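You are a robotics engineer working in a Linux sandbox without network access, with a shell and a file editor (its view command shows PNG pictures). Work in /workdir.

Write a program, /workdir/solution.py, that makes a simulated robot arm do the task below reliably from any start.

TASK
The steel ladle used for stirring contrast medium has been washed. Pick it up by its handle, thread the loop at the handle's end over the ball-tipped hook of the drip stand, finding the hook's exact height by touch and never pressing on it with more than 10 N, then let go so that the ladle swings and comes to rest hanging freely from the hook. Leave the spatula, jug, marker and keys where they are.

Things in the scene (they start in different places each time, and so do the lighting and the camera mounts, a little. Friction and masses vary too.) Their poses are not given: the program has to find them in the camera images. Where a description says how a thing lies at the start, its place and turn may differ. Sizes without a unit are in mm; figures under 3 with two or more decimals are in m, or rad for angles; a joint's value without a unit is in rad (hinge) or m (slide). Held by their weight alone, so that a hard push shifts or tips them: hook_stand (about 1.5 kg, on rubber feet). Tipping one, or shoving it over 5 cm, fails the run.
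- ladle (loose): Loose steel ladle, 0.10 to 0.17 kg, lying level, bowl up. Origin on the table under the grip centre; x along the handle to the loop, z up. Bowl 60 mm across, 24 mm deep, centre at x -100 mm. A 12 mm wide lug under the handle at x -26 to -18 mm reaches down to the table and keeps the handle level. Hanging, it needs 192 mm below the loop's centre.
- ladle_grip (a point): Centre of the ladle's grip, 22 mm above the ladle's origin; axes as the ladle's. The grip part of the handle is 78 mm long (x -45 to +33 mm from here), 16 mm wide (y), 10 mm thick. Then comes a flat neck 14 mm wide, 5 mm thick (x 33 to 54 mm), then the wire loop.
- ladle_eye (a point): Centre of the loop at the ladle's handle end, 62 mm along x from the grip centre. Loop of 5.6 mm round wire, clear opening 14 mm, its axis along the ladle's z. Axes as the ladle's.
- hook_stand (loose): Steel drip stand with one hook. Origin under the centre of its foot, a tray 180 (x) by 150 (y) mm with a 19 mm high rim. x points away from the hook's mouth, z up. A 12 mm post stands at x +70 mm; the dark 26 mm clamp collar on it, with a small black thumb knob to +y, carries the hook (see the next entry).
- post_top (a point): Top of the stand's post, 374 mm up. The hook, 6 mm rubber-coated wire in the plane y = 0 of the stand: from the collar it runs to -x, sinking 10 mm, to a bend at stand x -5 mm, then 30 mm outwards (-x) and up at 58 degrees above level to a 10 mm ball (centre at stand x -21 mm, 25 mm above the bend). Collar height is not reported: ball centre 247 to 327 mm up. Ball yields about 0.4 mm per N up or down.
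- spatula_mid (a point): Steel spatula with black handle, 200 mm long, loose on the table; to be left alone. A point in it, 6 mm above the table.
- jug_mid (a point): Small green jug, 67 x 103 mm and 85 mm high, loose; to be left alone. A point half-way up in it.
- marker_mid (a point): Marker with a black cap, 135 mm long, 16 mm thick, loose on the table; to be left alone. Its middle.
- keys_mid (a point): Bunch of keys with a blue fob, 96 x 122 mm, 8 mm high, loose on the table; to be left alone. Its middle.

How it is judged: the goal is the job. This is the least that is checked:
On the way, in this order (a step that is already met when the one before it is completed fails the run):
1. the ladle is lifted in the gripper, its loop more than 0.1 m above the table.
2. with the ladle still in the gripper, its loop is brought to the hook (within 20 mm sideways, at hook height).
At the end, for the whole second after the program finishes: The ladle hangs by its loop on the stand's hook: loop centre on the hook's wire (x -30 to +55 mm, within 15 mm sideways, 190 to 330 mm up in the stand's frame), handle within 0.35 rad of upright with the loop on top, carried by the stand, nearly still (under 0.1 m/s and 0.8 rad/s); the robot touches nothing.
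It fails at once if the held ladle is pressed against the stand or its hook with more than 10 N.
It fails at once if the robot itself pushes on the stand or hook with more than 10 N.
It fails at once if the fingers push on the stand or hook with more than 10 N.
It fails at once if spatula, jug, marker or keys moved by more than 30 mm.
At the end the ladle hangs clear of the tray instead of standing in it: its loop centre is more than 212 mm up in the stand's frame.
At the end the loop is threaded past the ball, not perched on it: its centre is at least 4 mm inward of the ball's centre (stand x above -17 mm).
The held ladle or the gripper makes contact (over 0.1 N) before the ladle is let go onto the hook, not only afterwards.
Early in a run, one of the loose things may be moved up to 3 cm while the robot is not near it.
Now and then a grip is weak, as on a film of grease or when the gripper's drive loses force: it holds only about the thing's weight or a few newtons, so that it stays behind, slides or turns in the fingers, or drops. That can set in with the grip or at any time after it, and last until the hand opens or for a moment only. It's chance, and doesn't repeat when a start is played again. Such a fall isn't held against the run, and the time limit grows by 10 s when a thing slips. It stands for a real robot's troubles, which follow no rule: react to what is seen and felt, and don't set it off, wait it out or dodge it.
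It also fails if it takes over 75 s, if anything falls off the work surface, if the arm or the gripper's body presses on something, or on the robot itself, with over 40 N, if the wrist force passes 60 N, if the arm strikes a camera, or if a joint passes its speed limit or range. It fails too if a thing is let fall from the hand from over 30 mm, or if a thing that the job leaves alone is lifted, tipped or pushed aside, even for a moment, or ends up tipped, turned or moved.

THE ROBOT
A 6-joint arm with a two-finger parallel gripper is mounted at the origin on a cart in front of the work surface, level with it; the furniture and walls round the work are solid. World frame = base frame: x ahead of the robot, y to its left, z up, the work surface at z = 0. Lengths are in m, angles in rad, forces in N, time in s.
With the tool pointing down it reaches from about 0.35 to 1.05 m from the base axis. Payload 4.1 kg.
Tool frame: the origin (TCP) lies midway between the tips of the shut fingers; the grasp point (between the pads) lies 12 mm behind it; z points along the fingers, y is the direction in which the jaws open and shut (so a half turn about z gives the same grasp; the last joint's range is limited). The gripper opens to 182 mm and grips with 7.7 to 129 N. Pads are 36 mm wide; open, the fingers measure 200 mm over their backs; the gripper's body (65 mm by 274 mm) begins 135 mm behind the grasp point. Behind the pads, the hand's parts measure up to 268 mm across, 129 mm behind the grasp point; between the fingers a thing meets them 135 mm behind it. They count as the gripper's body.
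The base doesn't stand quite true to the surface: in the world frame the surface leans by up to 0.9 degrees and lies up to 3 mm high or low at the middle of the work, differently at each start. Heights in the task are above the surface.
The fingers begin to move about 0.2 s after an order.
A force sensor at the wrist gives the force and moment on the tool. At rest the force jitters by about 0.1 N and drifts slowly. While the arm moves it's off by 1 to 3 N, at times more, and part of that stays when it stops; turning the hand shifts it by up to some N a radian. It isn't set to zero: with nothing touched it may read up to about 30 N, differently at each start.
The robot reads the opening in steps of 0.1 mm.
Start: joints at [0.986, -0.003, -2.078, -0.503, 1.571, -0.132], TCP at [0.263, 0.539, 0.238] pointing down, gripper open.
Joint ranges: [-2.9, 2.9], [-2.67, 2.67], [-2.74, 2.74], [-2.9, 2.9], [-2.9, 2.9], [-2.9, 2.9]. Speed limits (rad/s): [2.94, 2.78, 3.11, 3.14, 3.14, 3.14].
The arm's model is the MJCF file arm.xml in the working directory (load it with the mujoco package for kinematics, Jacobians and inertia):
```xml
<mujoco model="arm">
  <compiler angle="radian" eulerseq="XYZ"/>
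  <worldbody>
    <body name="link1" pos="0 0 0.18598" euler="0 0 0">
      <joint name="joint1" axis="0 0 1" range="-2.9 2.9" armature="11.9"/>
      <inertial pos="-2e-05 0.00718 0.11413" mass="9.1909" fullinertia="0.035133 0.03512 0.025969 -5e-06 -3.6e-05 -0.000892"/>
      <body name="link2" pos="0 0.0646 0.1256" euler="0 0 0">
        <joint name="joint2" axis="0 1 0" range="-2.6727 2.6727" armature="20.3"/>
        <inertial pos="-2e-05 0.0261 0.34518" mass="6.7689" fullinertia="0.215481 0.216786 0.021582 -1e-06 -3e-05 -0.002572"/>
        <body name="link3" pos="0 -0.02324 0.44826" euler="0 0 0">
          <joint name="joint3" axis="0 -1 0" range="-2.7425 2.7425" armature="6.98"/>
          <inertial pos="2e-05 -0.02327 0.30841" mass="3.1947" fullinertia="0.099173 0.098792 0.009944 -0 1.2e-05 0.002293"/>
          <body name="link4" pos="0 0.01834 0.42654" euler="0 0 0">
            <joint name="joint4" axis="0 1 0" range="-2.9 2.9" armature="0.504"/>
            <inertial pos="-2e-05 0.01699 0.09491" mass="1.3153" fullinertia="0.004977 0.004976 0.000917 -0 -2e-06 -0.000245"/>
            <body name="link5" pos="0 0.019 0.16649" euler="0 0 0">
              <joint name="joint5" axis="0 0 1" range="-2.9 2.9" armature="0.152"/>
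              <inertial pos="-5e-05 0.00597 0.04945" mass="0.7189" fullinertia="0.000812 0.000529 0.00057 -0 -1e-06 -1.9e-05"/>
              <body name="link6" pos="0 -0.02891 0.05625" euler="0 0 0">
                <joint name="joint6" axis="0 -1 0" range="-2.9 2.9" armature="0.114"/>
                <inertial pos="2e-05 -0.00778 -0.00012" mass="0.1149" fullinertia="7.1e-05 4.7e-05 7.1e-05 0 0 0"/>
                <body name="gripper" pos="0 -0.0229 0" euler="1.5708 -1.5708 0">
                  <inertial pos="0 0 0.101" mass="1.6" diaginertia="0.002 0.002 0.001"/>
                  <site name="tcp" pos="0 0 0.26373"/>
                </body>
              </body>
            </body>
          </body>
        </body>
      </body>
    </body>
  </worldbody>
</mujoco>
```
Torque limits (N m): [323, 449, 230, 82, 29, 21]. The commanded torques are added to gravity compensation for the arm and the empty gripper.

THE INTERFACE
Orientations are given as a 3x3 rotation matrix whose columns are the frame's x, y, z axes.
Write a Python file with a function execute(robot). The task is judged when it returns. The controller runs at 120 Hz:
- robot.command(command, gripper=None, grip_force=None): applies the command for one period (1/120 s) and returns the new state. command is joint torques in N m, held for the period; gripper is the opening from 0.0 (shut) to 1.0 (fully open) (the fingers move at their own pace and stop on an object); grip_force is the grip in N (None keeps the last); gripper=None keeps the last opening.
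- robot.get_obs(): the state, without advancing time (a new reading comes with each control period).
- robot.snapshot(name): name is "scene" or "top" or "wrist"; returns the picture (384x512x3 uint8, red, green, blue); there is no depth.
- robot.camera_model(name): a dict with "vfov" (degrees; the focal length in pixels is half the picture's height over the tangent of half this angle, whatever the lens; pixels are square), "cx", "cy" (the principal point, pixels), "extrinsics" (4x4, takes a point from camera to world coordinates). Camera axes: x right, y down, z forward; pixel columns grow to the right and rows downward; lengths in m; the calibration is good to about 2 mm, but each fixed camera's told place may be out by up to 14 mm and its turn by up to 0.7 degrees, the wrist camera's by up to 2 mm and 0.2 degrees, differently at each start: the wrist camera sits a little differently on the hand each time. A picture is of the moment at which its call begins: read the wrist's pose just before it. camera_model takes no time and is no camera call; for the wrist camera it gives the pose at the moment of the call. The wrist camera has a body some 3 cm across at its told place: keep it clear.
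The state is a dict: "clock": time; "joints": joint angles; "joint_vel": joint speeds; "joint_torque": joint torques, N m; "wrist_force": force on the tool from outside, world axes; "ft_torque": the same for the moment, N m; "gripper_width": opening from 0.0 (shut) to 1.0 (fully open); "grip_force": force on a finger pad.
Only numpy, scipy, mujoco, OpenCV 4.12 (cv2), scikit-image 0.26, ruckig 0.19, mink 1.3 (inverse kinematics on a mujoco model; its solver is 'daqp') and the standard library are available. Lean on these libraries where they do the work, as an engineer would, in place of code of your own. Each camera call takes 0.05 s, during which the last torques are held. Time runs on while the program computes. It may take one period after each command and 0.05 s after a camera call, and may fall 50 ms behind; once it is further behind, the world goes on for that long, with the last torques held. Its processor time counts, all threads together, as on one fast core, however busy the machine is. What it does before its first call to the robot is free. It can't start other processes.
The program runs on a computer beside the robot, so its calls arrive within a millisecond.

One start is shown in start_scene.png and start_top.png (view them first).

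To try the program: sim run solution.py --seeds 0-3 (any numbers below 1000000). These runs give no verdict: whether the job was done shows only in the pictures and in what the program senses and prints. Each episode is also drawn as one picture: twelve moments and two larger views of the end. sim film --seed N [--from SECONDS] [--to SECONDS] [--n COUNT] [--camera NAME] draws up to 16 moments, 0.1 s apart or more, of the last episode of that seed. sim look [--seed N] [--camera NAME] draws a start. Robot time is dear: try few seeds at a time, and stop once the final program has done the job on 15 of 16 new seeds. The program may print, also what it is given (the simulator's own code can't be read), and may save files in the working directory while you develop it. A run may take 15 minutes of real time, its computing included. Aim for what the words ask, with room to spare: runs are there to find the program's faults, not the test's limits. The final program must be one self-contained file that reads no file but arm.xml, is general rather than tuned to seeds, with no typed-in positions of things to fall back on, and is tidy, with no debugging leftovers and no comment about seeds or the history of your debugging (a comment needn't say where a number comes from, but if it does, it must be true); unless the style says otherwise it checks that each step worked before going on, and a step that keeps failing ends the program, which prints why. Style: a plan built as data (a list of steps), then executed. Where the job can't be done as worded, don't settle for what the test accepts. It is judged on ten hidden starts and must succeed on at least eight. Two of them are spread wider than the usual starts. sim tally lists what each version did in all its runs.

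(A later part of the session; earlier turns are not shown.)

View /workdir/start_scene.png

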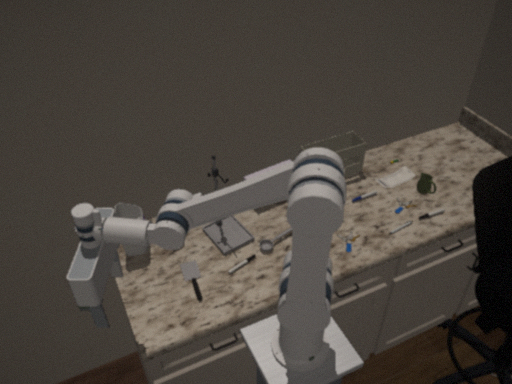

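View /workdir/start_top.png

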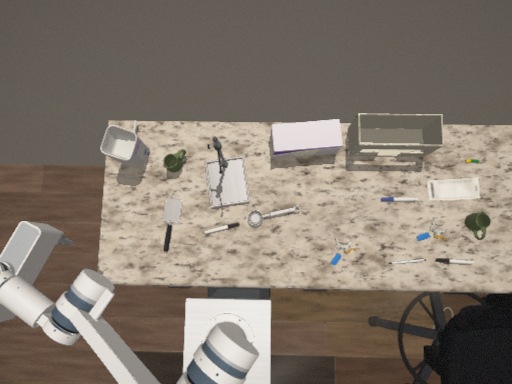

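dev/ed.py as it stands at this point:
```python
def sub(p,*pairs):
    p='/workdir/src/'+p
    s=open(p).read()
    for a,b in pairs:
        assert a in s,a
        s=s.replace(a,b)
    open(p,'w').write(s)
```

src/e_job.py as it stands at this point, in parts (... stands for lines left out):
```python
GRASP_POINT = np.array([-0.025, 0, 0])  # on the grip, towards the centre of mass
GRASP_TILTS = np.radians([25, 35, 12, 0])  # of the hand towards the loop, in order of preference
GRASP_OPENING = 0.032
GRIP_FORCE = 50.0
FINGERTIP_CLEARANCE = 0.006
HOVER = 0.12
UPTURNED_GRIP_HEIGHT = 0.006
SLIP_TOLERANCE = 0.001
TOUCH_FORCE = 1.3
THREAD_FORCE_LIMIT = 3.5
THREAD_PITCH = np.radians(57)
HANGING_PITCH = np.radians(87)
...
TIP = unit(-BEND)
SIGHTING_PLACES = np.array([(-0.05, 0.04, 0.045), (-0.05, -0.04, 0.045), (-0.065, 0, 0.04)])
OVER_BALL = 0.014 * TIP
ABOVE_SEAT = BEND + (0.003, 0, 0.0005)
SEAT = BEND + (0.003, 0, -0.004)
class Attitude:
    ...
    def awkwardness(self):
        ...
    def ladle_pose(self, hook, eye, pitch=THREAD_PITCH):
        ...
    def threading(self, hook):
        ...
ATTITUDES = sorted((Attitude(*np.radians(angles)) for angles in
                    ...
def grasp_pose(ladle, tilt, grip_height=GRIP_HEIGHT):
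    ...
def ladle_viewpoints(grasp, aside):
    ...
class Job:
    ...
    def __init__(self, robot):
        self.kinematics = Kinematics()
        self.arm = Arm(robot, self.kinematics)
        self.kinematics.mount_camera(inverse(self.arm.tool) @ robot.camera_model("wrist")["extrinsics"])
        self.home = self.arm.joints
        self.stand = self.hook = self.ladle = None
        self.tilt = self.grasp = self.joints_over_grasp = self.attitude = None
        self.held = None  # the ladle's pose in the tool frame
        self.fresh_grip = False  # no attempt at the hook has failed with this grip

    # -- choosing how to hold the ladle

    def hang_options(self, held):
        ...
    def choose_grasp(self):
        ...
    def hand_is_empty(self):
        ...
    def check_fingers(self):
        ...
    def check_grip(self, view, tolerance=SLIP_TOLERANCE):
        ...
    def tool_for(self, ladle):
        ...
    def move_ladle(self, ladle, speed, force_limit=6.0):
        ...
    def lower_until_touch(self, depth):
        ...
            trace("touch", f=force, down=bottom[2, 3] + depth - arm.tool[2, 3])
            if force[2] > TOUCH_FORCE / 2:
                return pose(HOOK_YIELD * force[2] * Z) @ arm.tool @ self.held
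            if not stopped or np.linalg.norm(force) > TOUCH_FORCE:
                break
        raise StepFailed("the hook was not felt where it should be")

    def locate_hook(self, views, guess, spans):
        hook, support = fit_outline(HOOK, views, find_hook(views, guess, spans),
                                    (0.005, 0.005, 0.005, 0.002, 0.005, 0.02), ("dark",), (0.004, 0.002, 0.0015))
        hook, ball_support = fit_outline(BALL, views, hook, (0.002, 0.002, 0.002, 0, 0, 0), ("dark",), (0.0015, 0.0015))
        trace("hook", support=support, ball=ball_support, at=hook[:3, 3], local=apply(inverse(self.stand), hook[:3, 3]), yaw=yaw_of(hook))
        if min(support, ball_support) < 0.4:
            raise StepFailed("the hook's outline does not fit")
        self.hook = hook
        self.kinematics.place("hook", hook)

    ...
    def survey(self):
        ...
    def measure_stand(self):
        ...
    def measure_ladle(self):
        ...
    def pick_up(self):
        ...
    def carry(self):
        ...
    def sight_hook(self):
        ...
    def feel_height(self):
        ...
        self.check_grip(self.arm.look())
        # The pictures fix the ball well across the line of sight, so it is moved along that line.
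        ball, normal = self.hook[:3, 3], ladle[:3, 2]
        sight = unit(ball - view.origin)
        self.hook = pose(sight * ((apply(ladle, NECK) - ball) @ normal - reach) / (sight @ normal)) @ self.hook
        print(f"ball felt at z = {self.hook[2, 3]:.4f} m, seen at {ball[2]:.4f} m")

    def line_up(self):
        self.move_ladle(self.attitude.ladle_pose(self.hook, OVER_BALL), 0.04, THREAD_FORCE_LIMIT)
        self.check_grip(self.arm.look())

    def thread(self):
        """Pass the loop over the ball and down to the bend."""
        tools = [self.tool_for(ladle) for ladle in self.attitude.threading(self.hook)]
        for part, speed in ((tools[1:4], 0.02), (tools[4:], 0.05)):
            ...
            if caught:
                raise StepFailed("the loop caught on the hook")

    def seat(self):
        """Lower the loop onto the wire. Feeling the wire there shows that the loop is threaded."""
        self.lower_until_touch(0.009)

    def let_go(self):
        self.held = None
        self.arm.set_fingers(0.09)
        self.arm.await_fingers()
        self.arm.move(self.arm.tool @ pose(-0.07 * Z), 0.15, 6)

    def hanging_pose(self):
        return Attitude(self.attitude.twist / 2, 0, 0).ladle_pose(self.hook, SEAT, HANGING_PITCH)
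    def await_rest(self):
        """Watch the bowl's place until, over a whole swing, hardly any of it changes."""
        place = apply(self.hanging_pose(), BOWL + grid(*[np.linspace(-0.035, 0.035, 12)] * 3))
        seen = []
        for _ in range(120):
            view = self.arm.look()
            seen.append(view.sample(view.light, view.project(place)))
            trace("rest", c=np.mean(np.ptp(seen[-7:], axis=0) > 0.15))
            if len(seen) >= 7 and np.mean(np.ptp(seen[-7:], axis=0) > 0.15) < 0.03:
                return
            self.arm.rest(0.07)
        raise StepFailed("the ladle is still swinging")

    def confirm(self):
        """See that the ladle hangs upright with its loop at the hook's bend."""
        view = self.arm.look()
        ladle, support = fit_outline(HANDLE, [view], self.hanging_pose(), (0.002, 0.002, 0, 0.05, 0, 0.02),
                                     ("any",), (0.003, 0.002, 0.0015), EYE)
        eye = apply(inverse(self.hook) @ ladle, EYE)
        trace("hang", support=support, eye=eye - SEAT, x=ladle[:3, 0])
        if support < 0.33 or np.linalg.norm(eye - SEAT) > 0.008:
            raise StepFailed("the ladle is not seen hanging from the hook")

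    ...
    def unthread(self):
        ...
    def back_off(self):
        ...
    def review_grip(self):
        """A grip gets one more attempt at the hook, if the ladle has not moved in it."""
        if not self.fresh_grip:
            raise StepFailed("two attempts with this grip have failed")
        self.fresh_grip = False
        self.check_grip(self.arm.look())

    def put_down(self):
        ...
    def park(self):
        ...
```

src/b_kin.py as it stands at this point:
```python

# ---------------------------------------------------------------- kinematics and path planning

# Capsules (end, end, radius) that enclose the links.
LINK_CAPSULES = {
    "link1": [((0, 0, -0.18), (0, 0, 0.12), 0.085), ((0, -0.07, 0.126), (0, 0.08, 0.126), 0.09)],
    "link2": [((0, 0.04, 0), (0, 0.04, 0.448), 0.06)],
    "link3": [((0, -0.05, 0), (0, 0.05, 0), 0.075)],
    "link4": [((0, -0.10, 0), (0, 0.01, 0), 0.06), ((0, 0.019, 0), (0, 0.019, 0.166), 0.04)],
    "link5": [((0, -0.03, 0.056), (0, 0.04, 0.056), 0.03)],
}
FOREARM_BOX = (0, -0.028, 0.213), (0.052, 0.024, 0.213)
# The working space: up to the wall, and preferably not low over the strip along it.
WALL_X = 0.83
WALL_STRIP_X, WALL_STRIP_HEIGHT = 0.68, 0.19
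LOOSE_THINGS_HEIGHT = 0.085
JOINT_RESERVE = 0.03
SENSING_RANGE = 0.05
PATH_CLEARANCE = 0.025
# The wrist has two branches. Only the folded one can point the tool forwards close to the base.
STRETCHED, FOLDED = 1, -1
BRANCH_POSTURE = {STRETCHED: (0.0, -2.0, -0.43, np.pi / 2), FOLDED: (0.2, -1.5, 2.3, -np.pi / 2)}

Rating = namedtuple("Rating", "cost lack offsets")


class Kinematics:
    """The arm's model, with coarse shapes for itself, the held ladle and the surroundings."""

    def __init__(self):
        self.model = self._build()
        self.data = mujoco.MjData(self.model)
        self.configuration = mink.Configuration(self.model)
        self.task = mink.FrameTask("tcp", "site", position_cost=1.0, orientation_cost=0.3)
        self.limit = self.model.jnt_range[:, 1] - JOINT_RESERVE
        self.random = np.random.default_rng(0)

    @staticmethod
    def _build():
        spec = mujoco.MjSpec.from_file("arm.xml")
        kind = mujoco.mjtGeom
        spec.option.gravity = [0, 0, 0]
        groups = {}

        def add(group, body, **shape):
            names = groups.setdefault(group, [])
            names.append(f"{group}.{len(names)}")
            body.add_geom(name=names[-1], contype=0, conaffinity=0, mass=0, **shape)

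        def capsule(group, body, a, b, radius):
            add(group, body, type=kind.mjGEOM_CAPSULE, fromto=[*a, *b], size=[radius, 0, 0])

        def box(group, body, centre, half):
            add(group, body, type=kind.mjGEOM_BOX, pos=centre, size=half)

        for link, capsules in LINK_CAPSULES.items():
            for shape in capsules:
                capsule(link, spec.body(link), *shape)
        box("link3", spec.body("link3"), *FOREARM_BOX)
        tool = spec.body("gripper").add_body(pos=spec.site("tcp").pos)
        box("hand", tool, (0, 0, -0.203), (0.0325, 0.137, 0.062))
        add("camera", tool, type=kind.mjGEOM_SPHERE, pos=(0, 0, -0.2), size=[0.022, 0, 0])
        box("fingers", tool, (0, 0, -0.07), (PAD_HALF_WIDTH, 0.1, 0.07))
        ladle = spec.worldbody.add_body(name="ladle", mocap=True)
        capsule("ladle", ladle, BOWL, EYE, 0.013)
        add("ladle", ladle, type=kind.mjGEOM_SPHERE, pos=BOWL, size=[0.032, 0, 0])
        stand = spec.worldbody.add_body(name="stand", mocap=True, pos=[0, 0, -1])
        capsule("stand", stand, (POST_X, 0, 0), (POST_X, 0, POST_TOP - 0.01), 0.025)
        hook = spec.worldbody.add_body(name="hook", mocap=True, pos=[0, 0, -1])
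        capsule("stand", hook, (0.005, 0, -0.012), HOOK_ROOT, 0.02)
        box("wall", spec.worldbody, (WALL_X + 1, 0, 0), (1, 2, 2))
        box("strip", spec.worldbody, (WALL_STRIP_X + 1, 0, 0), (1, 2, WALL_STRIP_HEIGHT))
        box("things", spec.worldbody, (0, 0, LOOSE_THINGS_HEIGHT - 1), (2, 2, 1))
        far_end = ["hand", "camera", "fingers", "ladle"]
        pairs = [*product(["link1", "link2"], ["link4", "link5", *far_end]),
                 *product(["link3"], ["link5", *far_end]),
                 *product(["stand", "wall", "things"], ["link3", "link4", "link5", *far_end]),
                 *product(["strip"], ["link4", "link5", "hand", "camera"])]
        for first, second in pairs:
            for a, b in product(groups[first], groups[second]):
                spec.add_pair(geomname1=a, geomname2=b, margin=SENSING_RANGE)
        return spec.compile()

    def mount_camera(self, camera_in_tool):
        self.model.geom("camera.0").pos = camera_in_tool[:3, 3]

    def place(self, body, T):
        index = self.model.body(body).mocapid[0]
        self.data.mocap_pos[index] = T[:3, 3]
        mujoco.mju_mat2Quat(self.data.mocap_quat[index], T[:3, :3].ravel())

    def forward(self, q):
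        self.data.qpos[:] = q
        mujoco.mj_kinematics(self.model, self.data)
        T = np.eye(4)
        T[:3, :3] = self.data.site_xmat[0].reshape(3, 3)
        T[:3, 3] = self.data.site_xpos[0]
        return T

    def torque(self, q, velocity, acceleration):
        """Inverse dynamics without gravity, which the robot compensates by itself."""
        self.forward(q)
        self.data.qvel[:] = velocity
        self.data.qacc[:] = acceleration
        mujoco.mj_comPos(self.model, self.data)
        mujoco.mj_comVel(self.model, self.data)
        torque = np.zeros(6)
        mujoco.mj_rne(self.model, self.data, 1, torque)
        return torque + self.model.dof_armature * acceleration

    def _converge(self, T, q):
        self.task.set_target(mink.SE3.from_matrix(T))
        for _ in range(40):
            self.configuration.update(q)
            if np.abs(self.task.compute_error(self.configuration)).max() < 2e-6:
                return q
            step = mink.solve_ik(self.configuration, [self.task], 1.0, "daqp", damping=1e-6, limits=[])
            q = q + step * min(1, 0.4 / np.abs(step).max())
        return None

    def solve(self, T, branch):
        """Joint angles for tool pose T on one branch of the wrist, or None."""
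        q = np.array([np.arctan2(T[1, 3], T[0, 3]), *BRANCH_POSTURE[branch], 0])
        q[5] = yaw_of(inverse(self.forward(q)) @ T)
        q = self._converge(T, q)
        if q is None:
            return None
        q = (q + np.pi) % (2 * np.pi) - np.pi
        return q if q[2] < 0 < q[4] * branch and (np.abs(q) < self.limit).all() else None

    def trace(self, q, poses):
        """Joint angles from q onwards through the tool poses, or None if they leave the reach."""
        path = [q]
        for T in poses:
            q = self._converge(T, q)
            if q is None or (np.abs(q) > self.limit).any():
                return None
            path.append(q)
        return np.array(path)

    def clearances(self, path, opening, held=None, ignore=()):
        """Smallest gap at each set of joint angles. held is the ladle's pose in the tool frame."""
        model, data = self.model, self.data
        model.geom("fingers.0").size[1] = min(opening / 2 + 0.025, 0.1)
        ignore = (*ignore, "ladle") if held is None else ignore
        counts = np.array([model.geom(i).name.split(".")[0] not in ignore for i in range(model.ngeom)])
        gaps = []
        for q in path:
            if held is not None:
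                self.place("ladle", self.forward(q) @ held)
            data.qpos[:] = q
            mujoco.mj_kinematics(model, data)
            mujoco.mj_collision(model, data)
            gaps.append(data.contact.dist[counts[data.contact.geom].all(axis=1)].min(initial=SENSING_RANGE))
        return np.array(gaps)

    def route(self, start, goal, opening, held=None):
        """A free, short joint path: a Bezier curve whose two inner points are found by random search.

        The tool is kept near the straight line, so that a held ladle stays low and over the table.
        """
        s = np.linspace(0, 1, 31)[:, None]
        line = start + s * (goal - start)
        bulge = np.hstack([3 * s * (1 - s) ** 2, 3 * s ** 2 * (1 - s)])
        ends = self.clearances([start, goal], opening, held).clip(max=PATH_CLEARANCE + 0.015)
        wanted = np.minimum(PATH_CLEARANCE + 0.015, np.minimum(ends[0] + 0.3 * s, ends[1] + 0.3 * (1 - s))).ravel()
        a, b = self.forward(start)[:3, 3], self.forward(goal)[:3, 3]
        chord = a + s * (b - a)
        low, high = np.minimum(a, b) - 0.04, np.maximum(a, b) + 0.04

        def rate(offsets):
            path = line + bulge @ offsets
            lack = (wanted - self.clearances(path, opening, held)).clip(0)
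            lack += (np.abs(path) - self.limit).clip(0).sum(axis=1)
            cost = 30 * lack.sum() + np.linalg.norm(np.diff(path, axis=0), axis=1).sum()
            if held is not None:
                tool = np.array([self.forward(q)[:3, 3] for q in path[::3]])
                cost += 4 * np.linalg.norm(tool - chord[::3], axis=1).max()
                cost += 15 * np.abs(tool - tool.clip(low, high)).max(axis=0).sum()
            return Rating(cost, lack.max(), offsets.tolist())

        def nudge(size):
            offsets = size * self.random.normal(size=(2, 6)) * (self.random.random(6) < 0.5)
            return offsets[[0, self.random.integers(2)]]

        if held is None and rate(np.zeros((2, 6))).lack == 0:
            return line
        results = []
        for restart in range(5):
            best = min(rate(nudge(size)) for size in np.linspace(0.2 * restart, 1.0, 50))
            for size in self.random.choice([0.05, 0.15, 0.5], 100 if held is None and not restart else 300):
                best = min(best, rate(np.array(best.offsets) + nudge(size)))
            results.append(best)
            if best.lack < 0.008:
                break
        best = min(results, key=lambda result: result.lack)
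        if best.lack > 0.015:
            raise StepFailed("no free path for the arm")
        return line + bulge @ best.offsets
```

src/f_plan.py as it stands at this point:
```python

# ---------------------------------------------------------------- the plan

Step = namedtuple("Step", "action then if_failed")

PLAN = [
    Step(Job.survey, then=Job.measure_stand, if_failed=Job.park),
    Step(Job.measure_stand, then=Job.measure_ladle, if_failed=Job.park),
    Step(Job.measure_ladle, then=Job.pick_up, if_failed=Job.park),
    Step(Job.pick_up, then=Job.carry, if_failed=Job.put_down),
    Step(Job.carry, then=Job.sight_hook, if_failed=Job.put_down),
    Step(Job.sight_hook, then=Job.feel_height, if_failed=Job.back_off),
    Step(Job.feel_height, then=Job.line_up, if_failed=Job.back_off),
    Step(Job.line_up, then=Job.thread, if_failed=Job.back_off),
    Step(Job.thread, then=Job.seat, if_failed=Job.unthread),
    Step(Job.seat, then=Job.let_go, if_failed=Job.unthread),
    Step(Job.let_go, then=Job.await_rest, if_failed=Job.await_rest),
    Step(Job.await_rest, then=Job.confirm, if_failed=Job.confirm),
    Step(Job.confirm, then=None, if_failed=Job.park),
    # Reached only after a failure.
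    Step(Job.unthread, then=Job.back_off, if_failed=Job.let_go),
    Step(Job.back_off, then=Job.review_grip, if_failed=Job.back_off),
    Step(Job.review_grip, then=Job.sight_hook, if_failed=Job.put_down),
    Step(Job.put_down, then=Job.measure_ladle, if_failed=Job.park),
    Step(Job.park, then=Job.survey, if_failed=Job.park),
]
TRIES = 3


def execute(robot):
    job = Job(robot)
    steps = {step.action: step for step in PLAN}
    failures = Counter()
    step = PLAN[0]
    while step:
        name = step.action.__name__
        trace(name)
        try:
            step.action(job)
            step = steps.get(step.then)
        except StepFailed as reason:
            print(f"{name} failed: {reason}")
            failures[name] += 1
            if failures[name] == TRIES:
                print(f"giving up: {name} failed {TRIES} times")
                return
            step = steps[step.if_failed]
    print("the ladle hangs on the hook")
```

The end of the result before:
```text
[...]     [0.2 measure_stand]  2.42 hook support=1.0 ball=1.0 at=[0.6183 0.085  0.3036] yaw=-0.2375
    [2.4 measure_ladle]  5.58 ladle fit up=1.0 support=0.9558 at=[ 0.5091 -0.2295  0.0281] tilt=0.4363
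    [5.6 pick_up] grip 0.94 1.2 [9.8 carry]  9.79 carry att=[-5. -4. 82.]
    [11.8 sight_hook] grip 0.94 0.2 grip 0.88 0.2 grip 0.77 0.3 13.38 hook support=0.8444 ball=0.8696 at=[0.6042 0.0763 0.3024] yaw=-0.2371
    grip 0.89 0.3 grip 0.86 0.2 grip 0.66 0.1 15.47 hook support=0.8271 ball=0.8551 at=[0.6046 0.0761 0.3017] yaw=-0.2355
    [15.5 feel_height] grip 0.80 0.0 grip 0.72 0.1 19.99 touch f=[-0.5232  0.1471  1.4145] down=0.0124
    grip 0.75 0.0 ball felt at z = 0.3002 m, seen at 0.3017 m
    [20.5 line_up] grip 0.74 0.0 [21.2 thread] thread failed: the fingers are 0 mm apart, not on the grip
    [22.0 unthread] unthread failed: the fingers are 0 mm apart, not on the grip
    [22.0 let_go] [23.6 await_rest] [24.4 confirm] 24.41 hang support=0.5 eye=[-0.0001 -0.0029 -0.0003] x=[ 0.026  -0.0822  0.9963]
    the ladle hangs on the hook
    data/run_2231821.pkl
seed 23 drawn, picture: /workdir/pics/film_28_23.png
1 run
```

```bash
cd /workdir; python -c "
import cv2,numpy as np
cv2.imwrite('m.png',np.vstack([cv2.imread(f'pics/{i}.png')[675:] for i in ('film_28_23','film_26_24','film_26_25')]))"
```

View /workdir/m.png

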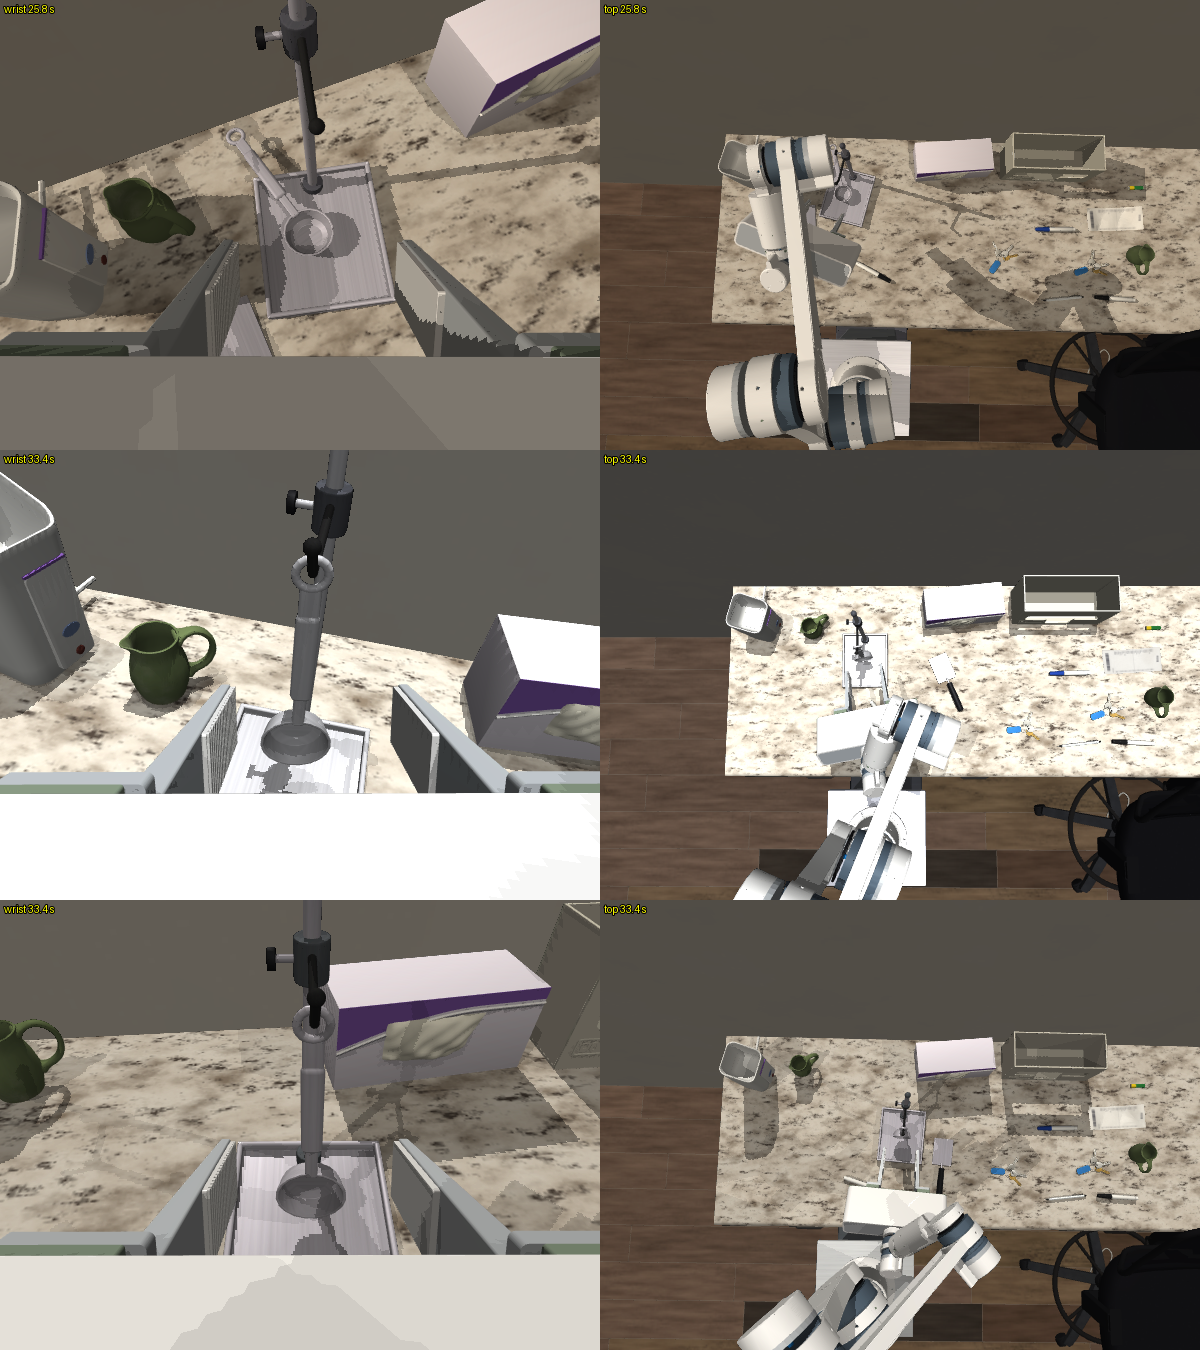

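```bash
cd /workdir; python - <<'E'
import sys;sys.path.insert(0,'/workdir/dev')
from ed import sub
sub('e_job.py',('''        seen = []
''','''        seen, self.swung = [], False
'''),('''            trace("rest", c=np.mean(np.ptp(seen[-7:], axis=0) > 0.15))
            if len(seen) >= 7 and np.mean(np.ptp(seen[-7:], axis=0) > 0.15) < 0.03:
''','''            changing = np.mean(np.ptp(seen[-7:], axis=0) > 0.15)
            self.swung = self.swung or changing > 0.15
            if len(seen) >= 7 and changing < 0.03:
'''),
('''        if support < 0.33 or''','''        # Speckles on the counter can pass for a weak outline, so that counts only after a swing.
        if support < (0.33 if self.swung else 0.65) or'''),
('''with this grip

''','''with this grip
        self.swung = False  # the ladle was seen to swing after it was let go

'''),
('''        self.lower_until_touch(0.009)
''','''        self.lower_until_touch(0.009)
        print(f"loop seated on the hook with {np.linalg.norm(self.arm.rest(0.05) - self.arm.unloaded):.1f} N")
'''),
('''    def line_up(self):
''','''    def line_up(self):
        """Hold the loop over the ball."""
'''),
('''    def let_go(self):
''','''    def let_go(self):
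        """Open the fingers and draw them out of the ladle's way."""
'''),
('''    def locate_hook(self, views, guess, spans):
''','''    def locate_hook(self, views, guess, spans):
        """Find the hook near guess, then refine its place on the ball alone."""
'''))
sub('b_kin.py',('# Capsules (end, end, radius) that enclose the links.','# Rough outer shapes of the links: capsules (end, end, radius) and a box (centre, half sizes).'),
('# The wrist has two branches. Only the folded one can point the tool forwards close to the base.','# The wrist has two branches. The folded one can point the tool forwards close to the base.'))
sub('f_plan.py',('    # Reached only after a failure.','    # Recovery: reached only after a failure.'))
E
cat src/[a-f]_*.py | grep -v '^ *trace(' | cat -s > /tmp/s.py; python - <<'E'
import re
s=open('/tmp/s.py').read()
s=re.sub(r'\n\n(?=(def |class |@dataclass|# -----))',r'\n\n\n',s)
s=re.sub(r'(# -{20,} [^\n]*\n)\n\n(?=def |class )',r'\1\n',s)
L=s.split('\n');out=[]
for i,l in enumerate(L):
    if l and not l[0].isspace() and i>1 and L[i-1]=='' and L[i-2].startswith('    ') and not L[i-2].rstrip().endswith((']','))]')) or (l and not l[0].isspace() and i>1 and L[i-1]=='' and L[i-2].startswith('    return')): out.append('')
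    out.append(l)
open('/workdir/solution.py','w').write('\n'.join(out).rstrip()+'\n')
E
python -m pyflakes solution.py 2>/dev/null; awk 'length>120' solution.py; grep -n "trace" solution.py; wc -l solution.py; sed -n '1,110p;560,1100p' solution.py
```

```text
225:    def trace(self, q, poses):
403:        path = self.kinematics.trace(self.joints, poses)
734:            path = None if last is None else kinematics.trace(last, tools[-2::-1])
748:                path = None if q is None else kinematics.trace(q, poses)
1023:            higher = self.kinematics.trace(joints, [pose((HOVER + 0.08) * Z) @ self.grasp])
1102 solution.py
"""Hang the ladle by its loop on the hook of the drip stand.

The overhead camera gives rough places. The wrist camera then fits the outlines of the stand,
the hook and the ladle. The ladle's neck feels for the top of the ball, the loop is threaded
down to the hook's bend and seated by force, and the fingers open. PLAN lists the steps.

Poses are 4x4 matrices; units are m, rad, N and s. The ladle's frame is that of its grip centre.
"""
from collections import Counter, namedtuple
from dataclasses import dataclass
from itertools import islice, product

import cv2
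import mink
import mujoco
import numpy as np
import ruckig
from scipy.interpolate import CubicSpline
from scipy.ndimage import map_coordinates
from scipy.optimize import least_squares
from scipy.spatial.transform import Rotation

cv2.setNumThreads(1)

DT = 1 / 120
X, Y, Z = np.eye(3)

# Gripper, in the tool frame.
FULL_OPENING = 0.182
PAD_CENTRE = np.array([0, 0, -0.012])
PAD_HALF_WIDTH = 0.018
LIGHTEST_GRIP = 7.7

# Ladle.
GRIP_HEIGHT = 0.022
GRIP_WIDTH = 0.016
EYE = np.array([0.062, 0, 0])
NECK, NECK_HALF_THICKNESS = np.array([0.044, 0, 0]), 0.0025
BOWL = np.array([-0.100, 0, 0])
LOOP_RADIUS, LOOP_WIRE = 0.0098, 0.0028

# Stand. The hook's frame has the stand's axes and its origin at the ball's centre.
TRAY_HALF = np.array([0.090, 0.075])
TRAY_RIM = 0.019
POST_X, POST_TOP = 0.070, 0.374
BALL_X, BALL_RADIUS, BALL_HEIGHTS = -0.021, 0.005, (0.247, 0.327)
BEND = np.array([0.016, 0, -0.025])
HOOK_ROOT = np.array([0.078, 0, -0.015])
HOOK_WIRE = 0.003
HOOK_YIELD = 0.0004


class StepFailed(Exception):
    """A step's check did not hold."""


# ---------------------------------------------------------------- geometry

def pose(position=(0, 0, 0), rotvec=(0, 0, 0)):
    T = np.eye(4)
    T[:3, :3] = Rotation.from_rotvec(np.array(rotvec, float)).as_matrix()
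    T[:3, 3] = position
    return T


def inverse(T):
    return np.linalg.inv(T)


def apply(T, points):
    return np.asarray(points) @ T[:3, :3].T + T[:3, 3]


def unit(v):
    return v / np.linalg.norm(v, axis=-1, keepdims=True)


def rotvec_of(T):
    return Rotation.from_matrix(T[:3, :3]).as_rotvec()


def yaw_of(T):
    return np.arctan2(T[1, 0], T[0, 0])


def straight(start, goal, count=6):
    """Poses along the straight line from start to goal, start left out."""
    turn = rotvec_of(inverse(start) @ goal)
    shift = goal[:3, 3] - start[:3, 3]
    return [pose(s * shift) @ start @ pose(rotvec=s * turn) for s in np.linspace(0, 1, count + 1)[1:]]


TOOL_DOWN = pose(rotvec=np.pi * X)


# ---------------------------------------------------------------- kinematics and path planning

# Rough outer shapes of the links: capsules (end, end, radius) and a box (centre, half sizes).
LINK_CAPSULES = {
    "link1": [((0, 0, -0.18), (0, 0, 0.12), 0.085), ((0, -0.07, 0.126), (0, 0.08, 0.126), 0.09)],
    "link2": [((0, 0.04, 0), (0, 0.04, 0.448), 0.06)],
    "link3": [((0, -0.05, 0), (0, 0.05, 0), 0.075)],
    "link4": [((0, -0.10, 0), (0, 0.01, 0), 0.06), ((0, 0.019, 0), (0, 0.019, 0.166), 0.04)],
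    "link5": [((0, -0.03, 0.056), (0, 0.04, 0.056), 0.03)],
}
FOREARM_BOX = (0, -0.028, 0.213), (0.052, 0.024, 0.213)
# The working space: up to the wall, and preferably not low over the strip along it.
WALL_X = 0.83
WALL_STRIP_X, WALL_STRIP_HEIGHT = 0.68, 0.19
LOOSE_THINGS_HEIGHT = 0.085

def wire_slices():
    return [(p, HOOK_WIRE, unit(HOOK_ROOT - BEND), 0 * X) for p in np.linspace(BEND, HOOK_ROOT, 14)[1:-2]]


HANDLE = Shape(handle_slices())
LADLE = {up: Shape(handle_slices() + bowl_slices(up)) for up in (1, -1)}
TRAY = Shape(tray_slices())
BALL = Shape(ball_slices())
HOOK = Shape(ball_slices() + wire_slices())

# Flat patterns for the coarse search: for each part, points on it and points beside it.
LADLE_PATTERN = [
    (BOWL + np.vstack([r * circle(16) for r in (0.012, 0.024)]), BOWL + 0.039 * circle(24)[2:-1]),
    (grid(np.linspace(-0.06, 0.05, 24), [-0.003, 0.003], [0]),
     grid(np.linspace(-0.06, 0.07, 24), [-0.018, 0.018], [0]))]
TRAY_PATTERN = [tuple(grid(*axes, [0]) for axes in part) for part in (
    [(np.array([-1, 1]) * (TRAY_HALF[0] + d), np.linspace(-0.065, 0.065, 20)) for d in (-0.008, 0.010)],
    [(np.linspace(-0.08, 0.08, 20), np.array([-1, 1]) * (TRAY_HALF[1] + d)) for d in (-0.008, 0.010)])]


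def find_pattern(view, pattern, height, area, yaws, cell=0.004):
    """Best level pose of a steel pattern lying at the given height, and its contrast."""
    half = round(0.15 / cell)
    xs, ys = (np.arange(low - half * cell, high + half * cell, cell) for low, high in area)
    pixels = view.project(grid(xs, ys, [height])).reshape(len(xs), len(ys), 2)
    floor = np.nan_to_num(view.sample(view.steel, pixels).clip(0, 1), nan=0.3).astype(np.float32)
    light = np.nan_to_num(view.sample(view.light, pixels), nan=np.nanmedian(view.light))
    floor[light < cv2.GaussianBlur(light, (0, 0), 0.025 / cell) - 0.6] = 0  # black handles can look bluish
    best = -np.inf, None
    for yaw in yaws:
        scores = []
        for part in pattern:
            kernel = np.zeros((2 * half + 1, 2 * half + 1), np.float32)
            for points, sign in zip(part, (1, -1)):
                cells = np.rint(apply(pose(rotvec=yaw * Z), points)[:, :2] / cell).astype(int) + half
                np.add.at(kernel, tuple(cells.T), sign / len(points))
            scores.append(cv2.matchTemplate(floor, kernel, cv2.TM_CCORR))
        score = 0.5 * (np.min(scores, axis=0) + np.mean(scores, axis=0))
        i, j = np.unravel_index(score.argmax(), score.shape)
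        if score[i, j] > best[0]:
            best = score[i, j], pose((xs[i + half], ys[j + half], height), yaw * Z)
    return best[1], best[0]


def find_hook(views, guess, spans):
    """Shift the hook's pose, within spans along its axes, to where it is darker than its flanks."""
    shifts = grid(*(np.arange(-span, span + 1e-4, 0.0025) for span in spans))
    wire = np.linspace(BEND, HOOK_ROOT, 7)[:4]
    on = np.vstack([wire, wire, np.zeros((4, 3))])
    beside = on + np.vstack([[0.008 * Y] * 4, [-0.008 * Y] * 4, 0.009 * Y, -0.009 * Y, -0.009 * X, -0.009 * X])
    score = 0
    for view in views:
        dark, flank = (view.sample(view.light, view.project(apply(guess, shifts[:, None] + p))) for p in (on, beside))
        score = score + np.nan_to_num((flank - dark).clip(-1, 1.5)).mean(axis=1)
    return guess @ pose(shifts[score.argmax()])


def fit_outline(shape, views, guess, spread, cues, reaches=(0.007, 0.004, 0.002, 0.0015), pivot=0 * X):
    """Refine a pose until the shape's outline lies on edges in all the views.

    spread says how far the guess may be out (three shifts, three turns about pivot). Returns the
    pose and the share of the outline in sight that has an edge within a pixel.
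    """
    spread = np.array(spread)
    x = np.zeros(6)

    def moved(x):
        return guess @ pose(pivot) @ pose(*(x * spread).reshape(2, 3)) @ pose(-pivot)

    def misses(x):
        T = moved(x)
        return np.concatenate([((view.project(apply(T, points)) - edges) * normals).sum(axis=1)
                               for view, points, edges, normals in matches])

    for reach in reaches:
        T, matches, sighted = moved(x), [], 0
        for view in views:
            points, outwards = shape.outline(apply(inverse(T), view.origin))
            edges, normals, found, in_sight = view.edges(apply(T, points), outwards @ T[:3, :3].T, reach, cues)
            matches.append((view, points[found], edges[found], normals[found]))
            sighted += in_sight.sum()
        x = least_squares(lambda x: np.r_[misses(x), 0.5 * x], x, loss="soft_l1", f_scale=0.5, max_nfev=12).x
    return moved(x), (np.abs(misses(x)) < 1).sum() / max(sighted, len(shape.radius) / 5)


# ---------------------------------------------------------------- grasp and hang geometry

GRASP_POINT = np.array([-0.025, 0, 0])  # on the grip, towards the centre of mass
GRASP_TILTS = np.radians([25, 35, 12, 0])  # of the hand towards the loop, in order of preference
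GRASP_OPENING = 0.032
GRIP_FORCE = 50.0
FINGERTIP_CLEARANCE = 0.006
HOVER = 0.12
UPTURNED_GRIP_HEIGHT = 0.006
SLIP_TOLERANCE = 0.001

TOUCH_FORCE = 1.3
THREAD_FORCE_LIMIT = 3.5
THREAD_PITCH = np.radians(57)
HANGING_PITCH = np.radians(87)

# Places for the loop's centre, in the hook's frame.
TIP = unit(-BEND)
SIGHTING_PLACES = np.array([(-0.05, 0.04, 0.045), (-0.05, -0.04, 0.045), (-0.065, 0, 0.04)])
OVER_BALL = 0.014 * TIP
ABOVE_SEAT = BEND + (0.003, 0, 0.0005)
SEAT = BEND + (0.003, 0, -0.004)


@dataclass(frozen=True)
class Attitude:
    """How the ladle is turned at the hook. Twist and roll keep the last joint within its range."""
    twist: float
    roll: float
    release_pitch: float

    def awkwardness(self):
        return np.linalg.norm([self.twist, 2 * self.roll, 1.5 * (HANGING_PITCH - self.release_pitch)])

    def ladle_pose(self, hook, eye, pitch=THREAD_PITCH):
        """The ladle with its loop at eye in the hook's frame and its handle pitched up from level."""
        return hook @ pose(eye, self.twist * Z) @ pose(rotvec=-pitch * Y) @ pose(rotvec=self.roll * Z) @ pose(-EYE)

    def threading(self, hook):
        """The loop follows the wire from over the ball to the bend, where the ladle is turned upright."""
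        places = [OVER_BALL, 0 * BEND, 0.35 * BEND, 0.7 * BEND, 0.85 * BEND,
                  BEND + (0, 0, 0.002), BEND + (0.002, 0, 0.001), ABOVE_SEAT]
        turned = [0, 0, 0, 0, 0.08, 0.25, 0.6, 1]
        return [self.ladle_pose(hook, eye, THREAD_PITCH + share * (self.release_pitch - THREAD_PITCH))
                for eye, share in zip(places, turned)]

ATTITUDES = sorted((Attitude(*np.radians(angles)) for angles in
                    product(range(-20, 21, 5), range(-12, 13, 4), (82, 75, 68))), key=Attitude.awkwardness)


def grasp_pose(ladle, tilt, grip_height=GRIP_HEIGHT):
    """Tool pose with the camera on the loop's side, raised if the fingertips would be too low."""
    tool = ladle @ pose(GRASP_POINT, tilt * Y) @ TOOL_DOWN @ pose(-PAD_CENTRE)
    lowest = apply(tool, grid([-PAD_HALF_WIDTH, PAD_HALF_WIDTH], [0], [0]))[:, 2].min()
    allowed = ladle[2, 3] - grip_height + min(FINGERTIP_CLEARANCE, grip_height / 3)
    return pose(max(0, allowed - lowest) * Z) @ tool


def ladle_viewpoints(grasp, aside):
    """Two tool poses above the grasp, turned like it, from which the whole ladle is in the picture."""
    return [pose(HOVER / 2 * Z) @ grasp @ pose((0, aside + side * 0.03, -HOVER / 2)) for side in (1, -1)]


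# ---------------------------------------------------------------- the steps

class Job:
    """What is known about the scene, and the steps that act on it."""

    def __init__(self, robot):
        self.kinematics = Kinematics()
        self.arm = Arm(robot, self.kinematics)
        self.kinematics.mount_camera(inverse(self.arm.tool) @ robot.camera_model("wrist")["extrinsics"])
        self.home = self.arm.joints
        self.stand = self.hook = self.ladle = None
        self.tilt = self.grasp = self.joints_over_grasp = self.attitude = None
        self.held = None  # the ladle's pose in the tool frame
        self.fresh_grip = False  # no attempt at the hook has failed with this grip
        self.swung = False  # the ladle was seen to swing after it was let go

    # -- choosing how to hold the ladle

    def hang_options(self, held):
        """Attitudes with which the whole work at the hook is possible, each with its first joint angles."""
        kinematics = self.kinematics
        for attitude in ATTITUDES:
            ladles = [attitude.ladle_pose(self.hook, eye) for eye in SIGHTING_PLACES] + attitude.threading(self.hook)
            tools = [ladle @ inverse(held) for ladle in ladles]
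            last = kinematics.solve(tools[-1], FOLDED)
            path = None if last is None else kinematics.trace(last, tools[-2::-1])
            if (path is not None and (np.abs(path) < kinematics.limit - 0.05).all()
                    and kinematics.clearances(path, GRIP_WIDTH, ignore=["things", "strip"]).min() > 0.005):
                yield attitude, path[-1]

    def choose_grasp(self):
        """Pick the hand's tilt and the wrist's branch; returns the joint angles at the two viewpoints."""
        kinematics, options = self.kinematics, []
        for rank, tilt in enumerate(GRASP_TILTS):
            grasp = grasp_pose(self.ladle, tilt)
            hang = next(self.hang_options(inverse(grasp) @ self.ladle), None)
            for branch, aside in product((FOLDED, STRETCHED), (0, 0.03, -0.03)) if hang else ():
                poses = straight(grasp, pose(HOVER * Z) @ grasp, 4) + ladle_viewpoints(grasp, aside)
                q = kinematics.solve(grasp, branch)
                path = None if q is None else kinematics.trace(q, poses)
                if path is None or (np.abs(path) > kinematics.limit - (0, 0, 0.02, 0.03, 0.03, 0.07)).any():
                    continue
                gap, strip_gap = (min(kinematics.clearances(path[:5], GRASP_OPENING, ignore=ignore).min(),
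                                      kinematics.clearances(path[4:], FULL_OPENING, ignore=ignore).min())
                                  for ignore in (["things", "strip"], ["things"]))
                if gap > 0.003:
                    cost = (0.3 * rank + 5 * abs(aside) + 100 * max(0, 0.03 - gap) + 30 * max(0, -strip_gap)
                            + 0.2 * np.linalg.norm(hang[1] - q) + 3 * hang[0].awkwardness())
                    options.append((cost, tilt, path[-2:]))
        if not options:
            raise StepFailed("the best match for the ladle lies where no grasp is possible")
        _, self.tilt, joints = min(options, key=lambda option: option[0])
        return joints

    # -- checks on the grip

    def hand_is_empty(self):
        return self.arm.opening < 0.003

    def check_fingers(self):
        if abs(self.arm.opening - GRIP_WIDTH) > 0.003:
            raise StepFailed(f"the fingers are {self.arm.opening * 1000:.0f} mm apart, not on the grip")

    def check_grip(self, view, tolerance=SLIP_TOLERANCE):
        """Measure the ladle in the hand; its loop must be within tolerance of where it was."""
        self.check_fingers()
        tool = self.arm.tool
        ladle, support = fit_outline(HANDLE, [view], tool @ self.held, (0.002, 0.002, 0, 0, 0, 0),
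                                     ("steel", "any"), (0.004, 0.002, 0.0015))
        held = inverse(tool) @ ladle
        moved = np.linalg.norm(apply(held, EYE) - apply(self.held, EYE))
        if support < 0.55 or moved > tolerance:
            raise StepFailed("the ladle has shifted in the fingers")
< truncated lines 339-360 >
...straight(arm.tool, bottom), 0.006, TOUCH_FORCE, self.hand_is_empty)
            self.check_fingers()
            force = arm.rest(0.1) - unloaded
            if force[2] > TOUCH_FORCE / 2:
                return pose(HOOK_YIELD * force[2] * Z) @ arm.tool @ self.held
            if not stopped or np.linalg.norm(force) > TOUCH_FORCE:
                break
        raise StepFailed("the hook was not felt where it should be")

    def locate_hook(self, views, guess, spans):
        """Find the hook near guess, then refine its place on the ball alone."""
        hook, support = fit_outline(HOOK, views, find_hook(views, guess, spans),
                                    (0.005, 0.005, 0.005, 0.002, 0.005, 0.02), ("dark",), (0.004, 0.002, 0.0015))
        hook, ball_support = fit_outline(BALL, views, hook, (0.002, 0.002, 0.002, 0, 0, 0), ("dark",), (0.0015, 0.0015))
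        if min(support, ball_support) < 0.4:
            raise StepFailed("the hook's outline does not fit")
        self.hook = hook
        self.kinematics.place("hook", hook)

    # -- the job

    def survey(self):
        """Rough poses of the stand and the ladle from the overhead camera."""
        view = self.arm.look("top")
        if self.hook is None:
            tray, contrast = find_pattern(view, TRAY_PATTERN, TRAY_RIM, SEARCH_AREA, np.radians(range(-90, 90, 5)))
            if contrast < 0.3:
                raise StepFailed("the stand is not in sight")
            self.stand = pose(-TRAY_RIM * Z) @ tray
            self.kinematics.place("stand", self.stand)
            self.kinematics.place("hook", self.stand @ pose((BALL_X, 0, BALL_HEIGHTS[1])))
        self.ladle, contrast = find_pattern(view, LADLE_PATTERN, GRIP_HEIGHT, SEARCH_AREA, np.radians(range(0, 360, 5)))
        if contrast < 0.3:
            raise StepFailed("the ladle is not in sight on the counter")

    def measure_stand(self):
        """The tray's pose and the hook's rough height, from two wrist pictures taken from above."""
        if self.hook is not None:
            return
        centre = self.stand[:3, 3]
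        first, second = (pose((centre[0] - 0.07, centre[1] + y, POST_TOP + 0.07)) @ TOOL_DOWN for y in (0.09, -0.09))
        joints = self.kinematics.solve(first, STRETCHED)
        if joints is None:
            raise StepFailed("the stand is out of reach")
        self.arm.travel(joints, self.arm.opening)
        views = [self.arm.look()]
        self.arm.move(second, 0.5)
        views.append(self.arm.look())
        tray, _ = find_pattern(views[1], TRAY_PATTERN, TRAY_RIM, [(c - 0.06, c + 0.06) for c in centre[:2]],
                               yaw_of(self.stand) + np.radians(range(-15, 16, 3)), 0.003)
        stand, support = fit_outline(TRAY, views, pose(-TRAY_RIM * Z) @ tray, (0.01, 0.01, 0.005, 0.003, 0.003, 0.1),
                                     ("steel",))
        if support < 0.6:
            raise StepFailed("the tray's outline does not fit")
        self.stand = stand
        self.kinematics.place("stand", stand)
        guess = stand @ pose((BALL_X, 0, np.mean(BALL_HEIGHTS)))
        self.locate_hook(views, guess, (0.01, 0.01, np.ptp(BALL_HEIGHTS) / 2 + 0.02))

    def measure_ladle(self):
        """The ladle's pose from two wrist pictures taken with the hand turned as for the grasp."""
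        first, second = self.choose_grasp()
        self.arm.set_fingers(FULL_OPENING)
        self.arm.travel(first, FULL_OPENING)
        views = [self.arm.look()]
        self.arm.move(self.kinematics.forward(second))
        views.append(self.arm.look())
        # A ladle that has been dropped may lie bowl down, with its grip close to the table.
        for up, height in ((1, GRIP_HEIGHT), (-1, UPTURNED_GRIP_HEIGHT)):
            guess, _ = find_pattern(views[1], LADLE_PATTERN, self.stand[2, 3] + height,
                                    [(c - 0.06, c + 0.06) for c in self.ladle[:2, 3]],
                                    yaw_of(self.ladle) + np.radians(range(-30, 31, 3)), 0.003)
            ladle, support = fit_outline(LADLE[up], views, guess, (0.01, 0.01, 0.01, 0.02, 0.05, 0.1), ("steel",))
            if support > 0.65 and abs(ladle[2, 3] - guess[2, 3]) < 0.012:
                self.ladle, self.grasp = ladle, grasp_pose(ladle, self.tilt, height)
                return
        raise StepFailed("no ladle is seen lying flat on the counter there")

    def pick_up(self):
        """Close on the grip, lift, and see that the ladle has come along as it was gripped."""
        arm = self.arm
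        arm.set_fingers(GRASP_OPENING)
        arm.move(pose(HOVER * Z) @ self.grasp)
        self.joints_over_grasp = arm.joints
        arm.await_fingers()
        arm.move(pose(0.025 * Z) @ self.grasp, 0.2, 10)
        arm.move(self.grasp, 0.05, 5)
        arm.set_fingers(0, GRIP_FORCE)
        arm.await_fingers()
        self.held = inverse(arm.tool) @ self.ladle
        self.check_fingers()
        arm.move(pose(HOVER * Z) @ self.grasp, 0.2, watch=self.hand_is_empty)
        self.held = self.check_grip(arm.look(), 0.003)
        self.fresh_grip = True

    def carry(self):
        """Bring the loop to the first place from which the hook is sighted."""
        options = list(islice(self.hang_options(self.held), 8))
        if not options:
            raise StepFailed("the hook cannot be reached with this grasp")
        self.attitude, joints = min(options, key=lambda option: option[0].awkwardness()
                                    + 0.03 * np.linalg.norm(option[1] - self.arm.joints))
        self.arm.travel(joints, GRIP_WIDTH, self.held, self.hand_is_empty)
        self.check_fingers()

    def sight_hook(self):
        """Locate the ball and the loop in the same pictures, so that the camera's own error cancels."""
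        for _ in range(2):  # a second time, from better places, if the stand has been moved
            expected, views = self.hook, []
            for eye in SIGHTING_PLACES:
                self.move_ladle(self.attitude.ladle_pose(expected, eye), 0.25)
                views.append(self.arm.look())
                self.check_grip(views[-1])
            self.locate_hook(views, expected, (0.0375, 0.0375, 0.015))
            if np.linalg.norm(self.hook[:3, 3] - expected[:3, 3]) < 0.008:
                return

    def feel_height(self):
        """Touch the ball with the underside of the flat neck and correct the hook's pose by it."""
        reach = BALL_RADIUS + NECK_HALF_THICKNESS
        touching = self.attitude.ladle_pose(self.hook, 0 * X) @ pose(EYE - NECK + reach * Z)
        self.move_ladle(touching @ pose(0.02 * Z), 0.12)
        self.check_grip(self.arm.look())
        self.move_ladle(pose(0.009 * Z) @ touching, 0.025, THREAD_FORCE_LIMIT)
        view = self.arm.look()
        self.check_grip(view)
        ladle = self.lower_until_touch(0.018)
        self.move_ladle(ladle @ pose(0.007 * Z), 0.06)
        self.check_grip(self.arm.look())
        # The pictures fix the ball well across the line of sight, so it is moved along that line.
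        ball, normal = self.hook[:3, 3], ladle[:3, 2]
        sight = unit(ball - view.origin)
        self.hook = pose(sight * ((apply(ladle, NECK) - ball) @ normal - reach) / (sight @ normal)) @ self.hook
        print(f"ball felt at z = {self.hook[2, 3]:.4f} m, seen at {ball[2]:.4f} m")

    def line_up(self):
        """Hold the loop over the ball."""
        self.move_ladle(self.attitude.ladle_pose(self.hook, OVER_BALL), 0.04, THREAD_FORCE_LIMIT)
        self.check_grip(self.arm.look())

    def thread(self):
        """Pass the loop over the ball and down to the bend."""
        tools = [self.tool_for(ladle) for ladle in self.attitude.threading(self.hook)]
        for part, speed in ((tools[1:4], 0.02), (tools[4:], 0.05)):
            caught = self.arm.feel(part, speed, THREAD_FORCE_LIMIT, self.hand_is_empty)
            self.check_fingers()
            if caught:
                raise StepFailed("the loop caught on the hook")

    def seat(self):
        """Lower the loop onto the wire. Feeling the wire there shows that the loop is threaded."""
        self.lower_until_touch(0.009)
        print(f"loop seated on the hook with {np.linalg.norm(self.arm.rest(0.05) - self.arm.unloaded):.1f} N")

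    def let_go(self):
        """Open the fingers and draw them out of the ladle's way."""
        self.held = None
        self.arm.set_fingers(0.09)
        self.arm.await_fingers()
        self.arm.move(self.arm.tool @ pose(-0.07 * Z), 0.15, 6)

    def hanging_pose(self):
        return Attitude(self.attitude.twist / 2, 0, 0).ladle_pose(self.hook, SEAT, HANGING_PITCH)

    def await_rest(self):
        """Watch the bowl's place until, over a whole swing, hardly any of it changes."""
        place = apply(self.hanging_pose(), BOWL + grid(*[np.linspace(-0.035, 0.035, 12)] * 3))
        seen, self.swung = [], False
        for _ in range(120):
            view = self.arm.look()
            seen.append(view.sample(view.light, view.project(place)))
            changing = np.mean(np.ptp(seen[-7:], axis=0) > 0.15)
            self.swung = self.swung or changing > 0.15
            if len(seen) >= 7 and changing < 0.03:
                return
            self.arm.rest(0.07)
        raise StepFailed("the ladle is still swinging")

    def confirm(self):
        """See that the ladle hangs upright with its loop at the hook's bend."""
        view = self.arm.look()
        ladle, support = fit_outline(HANDLE, [view], self.hanging_pose(), (0.002, 0.002, 0, 0.05, 0, 0.02),
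                                     ("any",), (0.003, 0.002, 0.0015), EYE)
        eye = apply(inverse(self.hook) @ ladle, EYE)
        # Speckles on the counter can pass for a weak outline, so that counts only after a swing.
        if support < (0.33 if self.swung else 0.65) or np.linalg.norm(eye - SEAT) > 0.008:
            raise StepFailed("the ladle is not seen hanging from the hook")

    # -- recovery

    def unthread(self):
        """Take the loop back off the hook the way it came."""
        self.check_fingers()
        tools = [self.tool_for(ladle) for ladle in self.attitude.threading(self.hook)]
        nearest = np.argmin([np.abs(tool - self.arm.tool).max() for tool in tools])
        if self.arm.feel(tools[max(nearest - 1, 0)::-1], 0.04, 5.0, self.hand_is_empty):
            raise StepFailed("the loop does not come off the hook")
        self.check_fingers()

    def back_off(self):
        """Move clear of the hook."""
        arm = self.arm
        arm.move(pose(self.hook[:3, :3] @ (0.02 * TIP)) @ arm.tool, 0.04, 5)
        arm.move(self.tool_for(self.attitude.ladle_pose(self.hook, SIGHTING_PLACES[-1])), 0.1, 5)

    def review_grip(self):
        """A grip gets one more attempt at the hook, if the ladle has not moved in it."""
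        if not self.fresh_grip:
            raise StepFailed("two attempts with this grip have failed")
        self.fresh_grip = False
        self.check_grip(self.arm.look())

    def put_down(self):
        """Lay the ladle back where it was, so that it can be gripped afresh."""
        arm = self.arm
        if self.held is None or self.hand_is_empty():
            raise StepFailed("the ladle is not in the hand")
        if np.linalg.norm(arm.tool[:2, 3] - self.grasp[:2, 3]) > 0.01:
            # Come back high if there is room: the ladle may be dangling from the fingers.
            joints = self.joints_over_grasp
            higher = self.kinematics.trace(joints, [pose((HOVER + 0.08) * Z) @ self.grasp])
            if higher is not None and self.kinematics.clearances(higher, GRIP_WIDTH, self.held).min() > 0.01:
                joints = higher[-1]
            arm.travel(joints, GRIP_WIDTH, self.held, self.hand_is_empty)
        landed = arm.feel(straight(arm.tool, self.grasp), 0.07, 3.5, self.hand_is_empty)
        if self.hand_is_empty():
            raise StepFailed("the ladle fell on the way back")
        height = arm.tool[2, 3] - self.grasp[2, 3]
        if landed and height > 0.004:
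            # The bowl has landed first: in a light grip, lower the handle on an arc about the bowl.
            arm.set_fingers(0, LIGHTEST_GRIP)
            arm.rest(0.3)
            heights = np.linspace(height, 0, 7)
            radius = max(0.095, 1.02 * (height + GRIP_HEIGHT))
            run = np.sqrt(radius ** 2 - (heights + GRIP_HEIGHT) ** 2)
            shifts = np.outer((run - run[0]).clip(max=0.07), self.ladle[:3, 0]) + np.outer(heights, Z)
            arm.feel([pose(shift) @ self.grasp for shift in shifts[1:]], 0.05, 8.0)
        self.held = None
        arm.set_fingers(GRASP_OPENING)
        arm.await_fingers()
        arm.move(pose(HOVER * Z) @ arm.tool)

    def park(self):
        """Take the arm out of the overhead camera's view."""
        arm = self.arm
        self.held = None
        arm.set_fingers(GRASP_OPENING)
        arm.await_fingers()
        if arm.tool[2, 3] < HOVER:
            arm.move(pose((HOVER + 0.01 - arm.tool[2, 3]) * Z) @ arm.tool)
        if np.abs(arm.joints - self.home).max() > 0.01:
            arm.travel(self.home, GRASP_OPENING)


# ---------------------------------------------------------------- the plan

Step = namedtuple("Step", "action then if_failed")

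PLAN = [
    Step(Job.survey, then=Job.measure_stand, if_failed=Job.park),
    Step(Job.measure_stand, then=Job.measure_ladle, if_failed=Job.park),
    Step(Job.measure_ladle, then=Job.pick_up, if_failed=Job.park),
    Step(Job.pick_up, then=Job.carry, if_failed=Job.put_down),
    Step(Job.carry, then=Job.sight_hook, if_failed=Job.put_down),
    Step(Job.sight_hook, then=Job.feel_height, if_failed=Job.back_off),
    Step(Job.feel_height, then=Job.line_up, if_failed=Job.back_off),
    Step(Job.line_up, then=Job.thread, if_failed=Job.back_off),
    Step(Job.thread, then=Job.seat, if_failed=Job.unthread),
    Step(Job.seat, then=Job.let_go, if_failed=Job.unthread),
    Step(Job.let_go, then=Job.await_rest, if_failed=Job.await_rest),
    Step(Job.await_rest, then=Job.confirm, if_failed=Job.confirm),
    Step(Job.confirm, then=None, if_failed=Job.park),
    # Recovery: reached only after a failure.
    Step(Job.unthread, then=Job.back_off, if_failed=Job.let_go),
    Step(Job.back_off, then=Job.review_grip, if_failed=Job.back_off),
    Step(Job.review_grip, then=Job.sight_hook, if_failed=Job.put_down),
    Step(Job.put_down, then=Job.measure_ladle, if_failed=Job.park),
    Step(Job.park, then=Job.survey, if_failed=Job.park),
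]
TRIES = 3


def execute(robot):
    job = Job(robot)
    steps = {step.action: step for step in PLAN}
    failures = Counter()
    step = PLAN[0]
    while step:
        name = step.action.__name__
        try:
            step.action(job)
            step = steps.get(step.then)
        except StepFailed as reason:
            print(f"{name} failed: {reason}")
            failures[name] += 1
            if failures[name] == TRIES:
                print(f"giving up: {name} failed {TRIES} times")
                return
```

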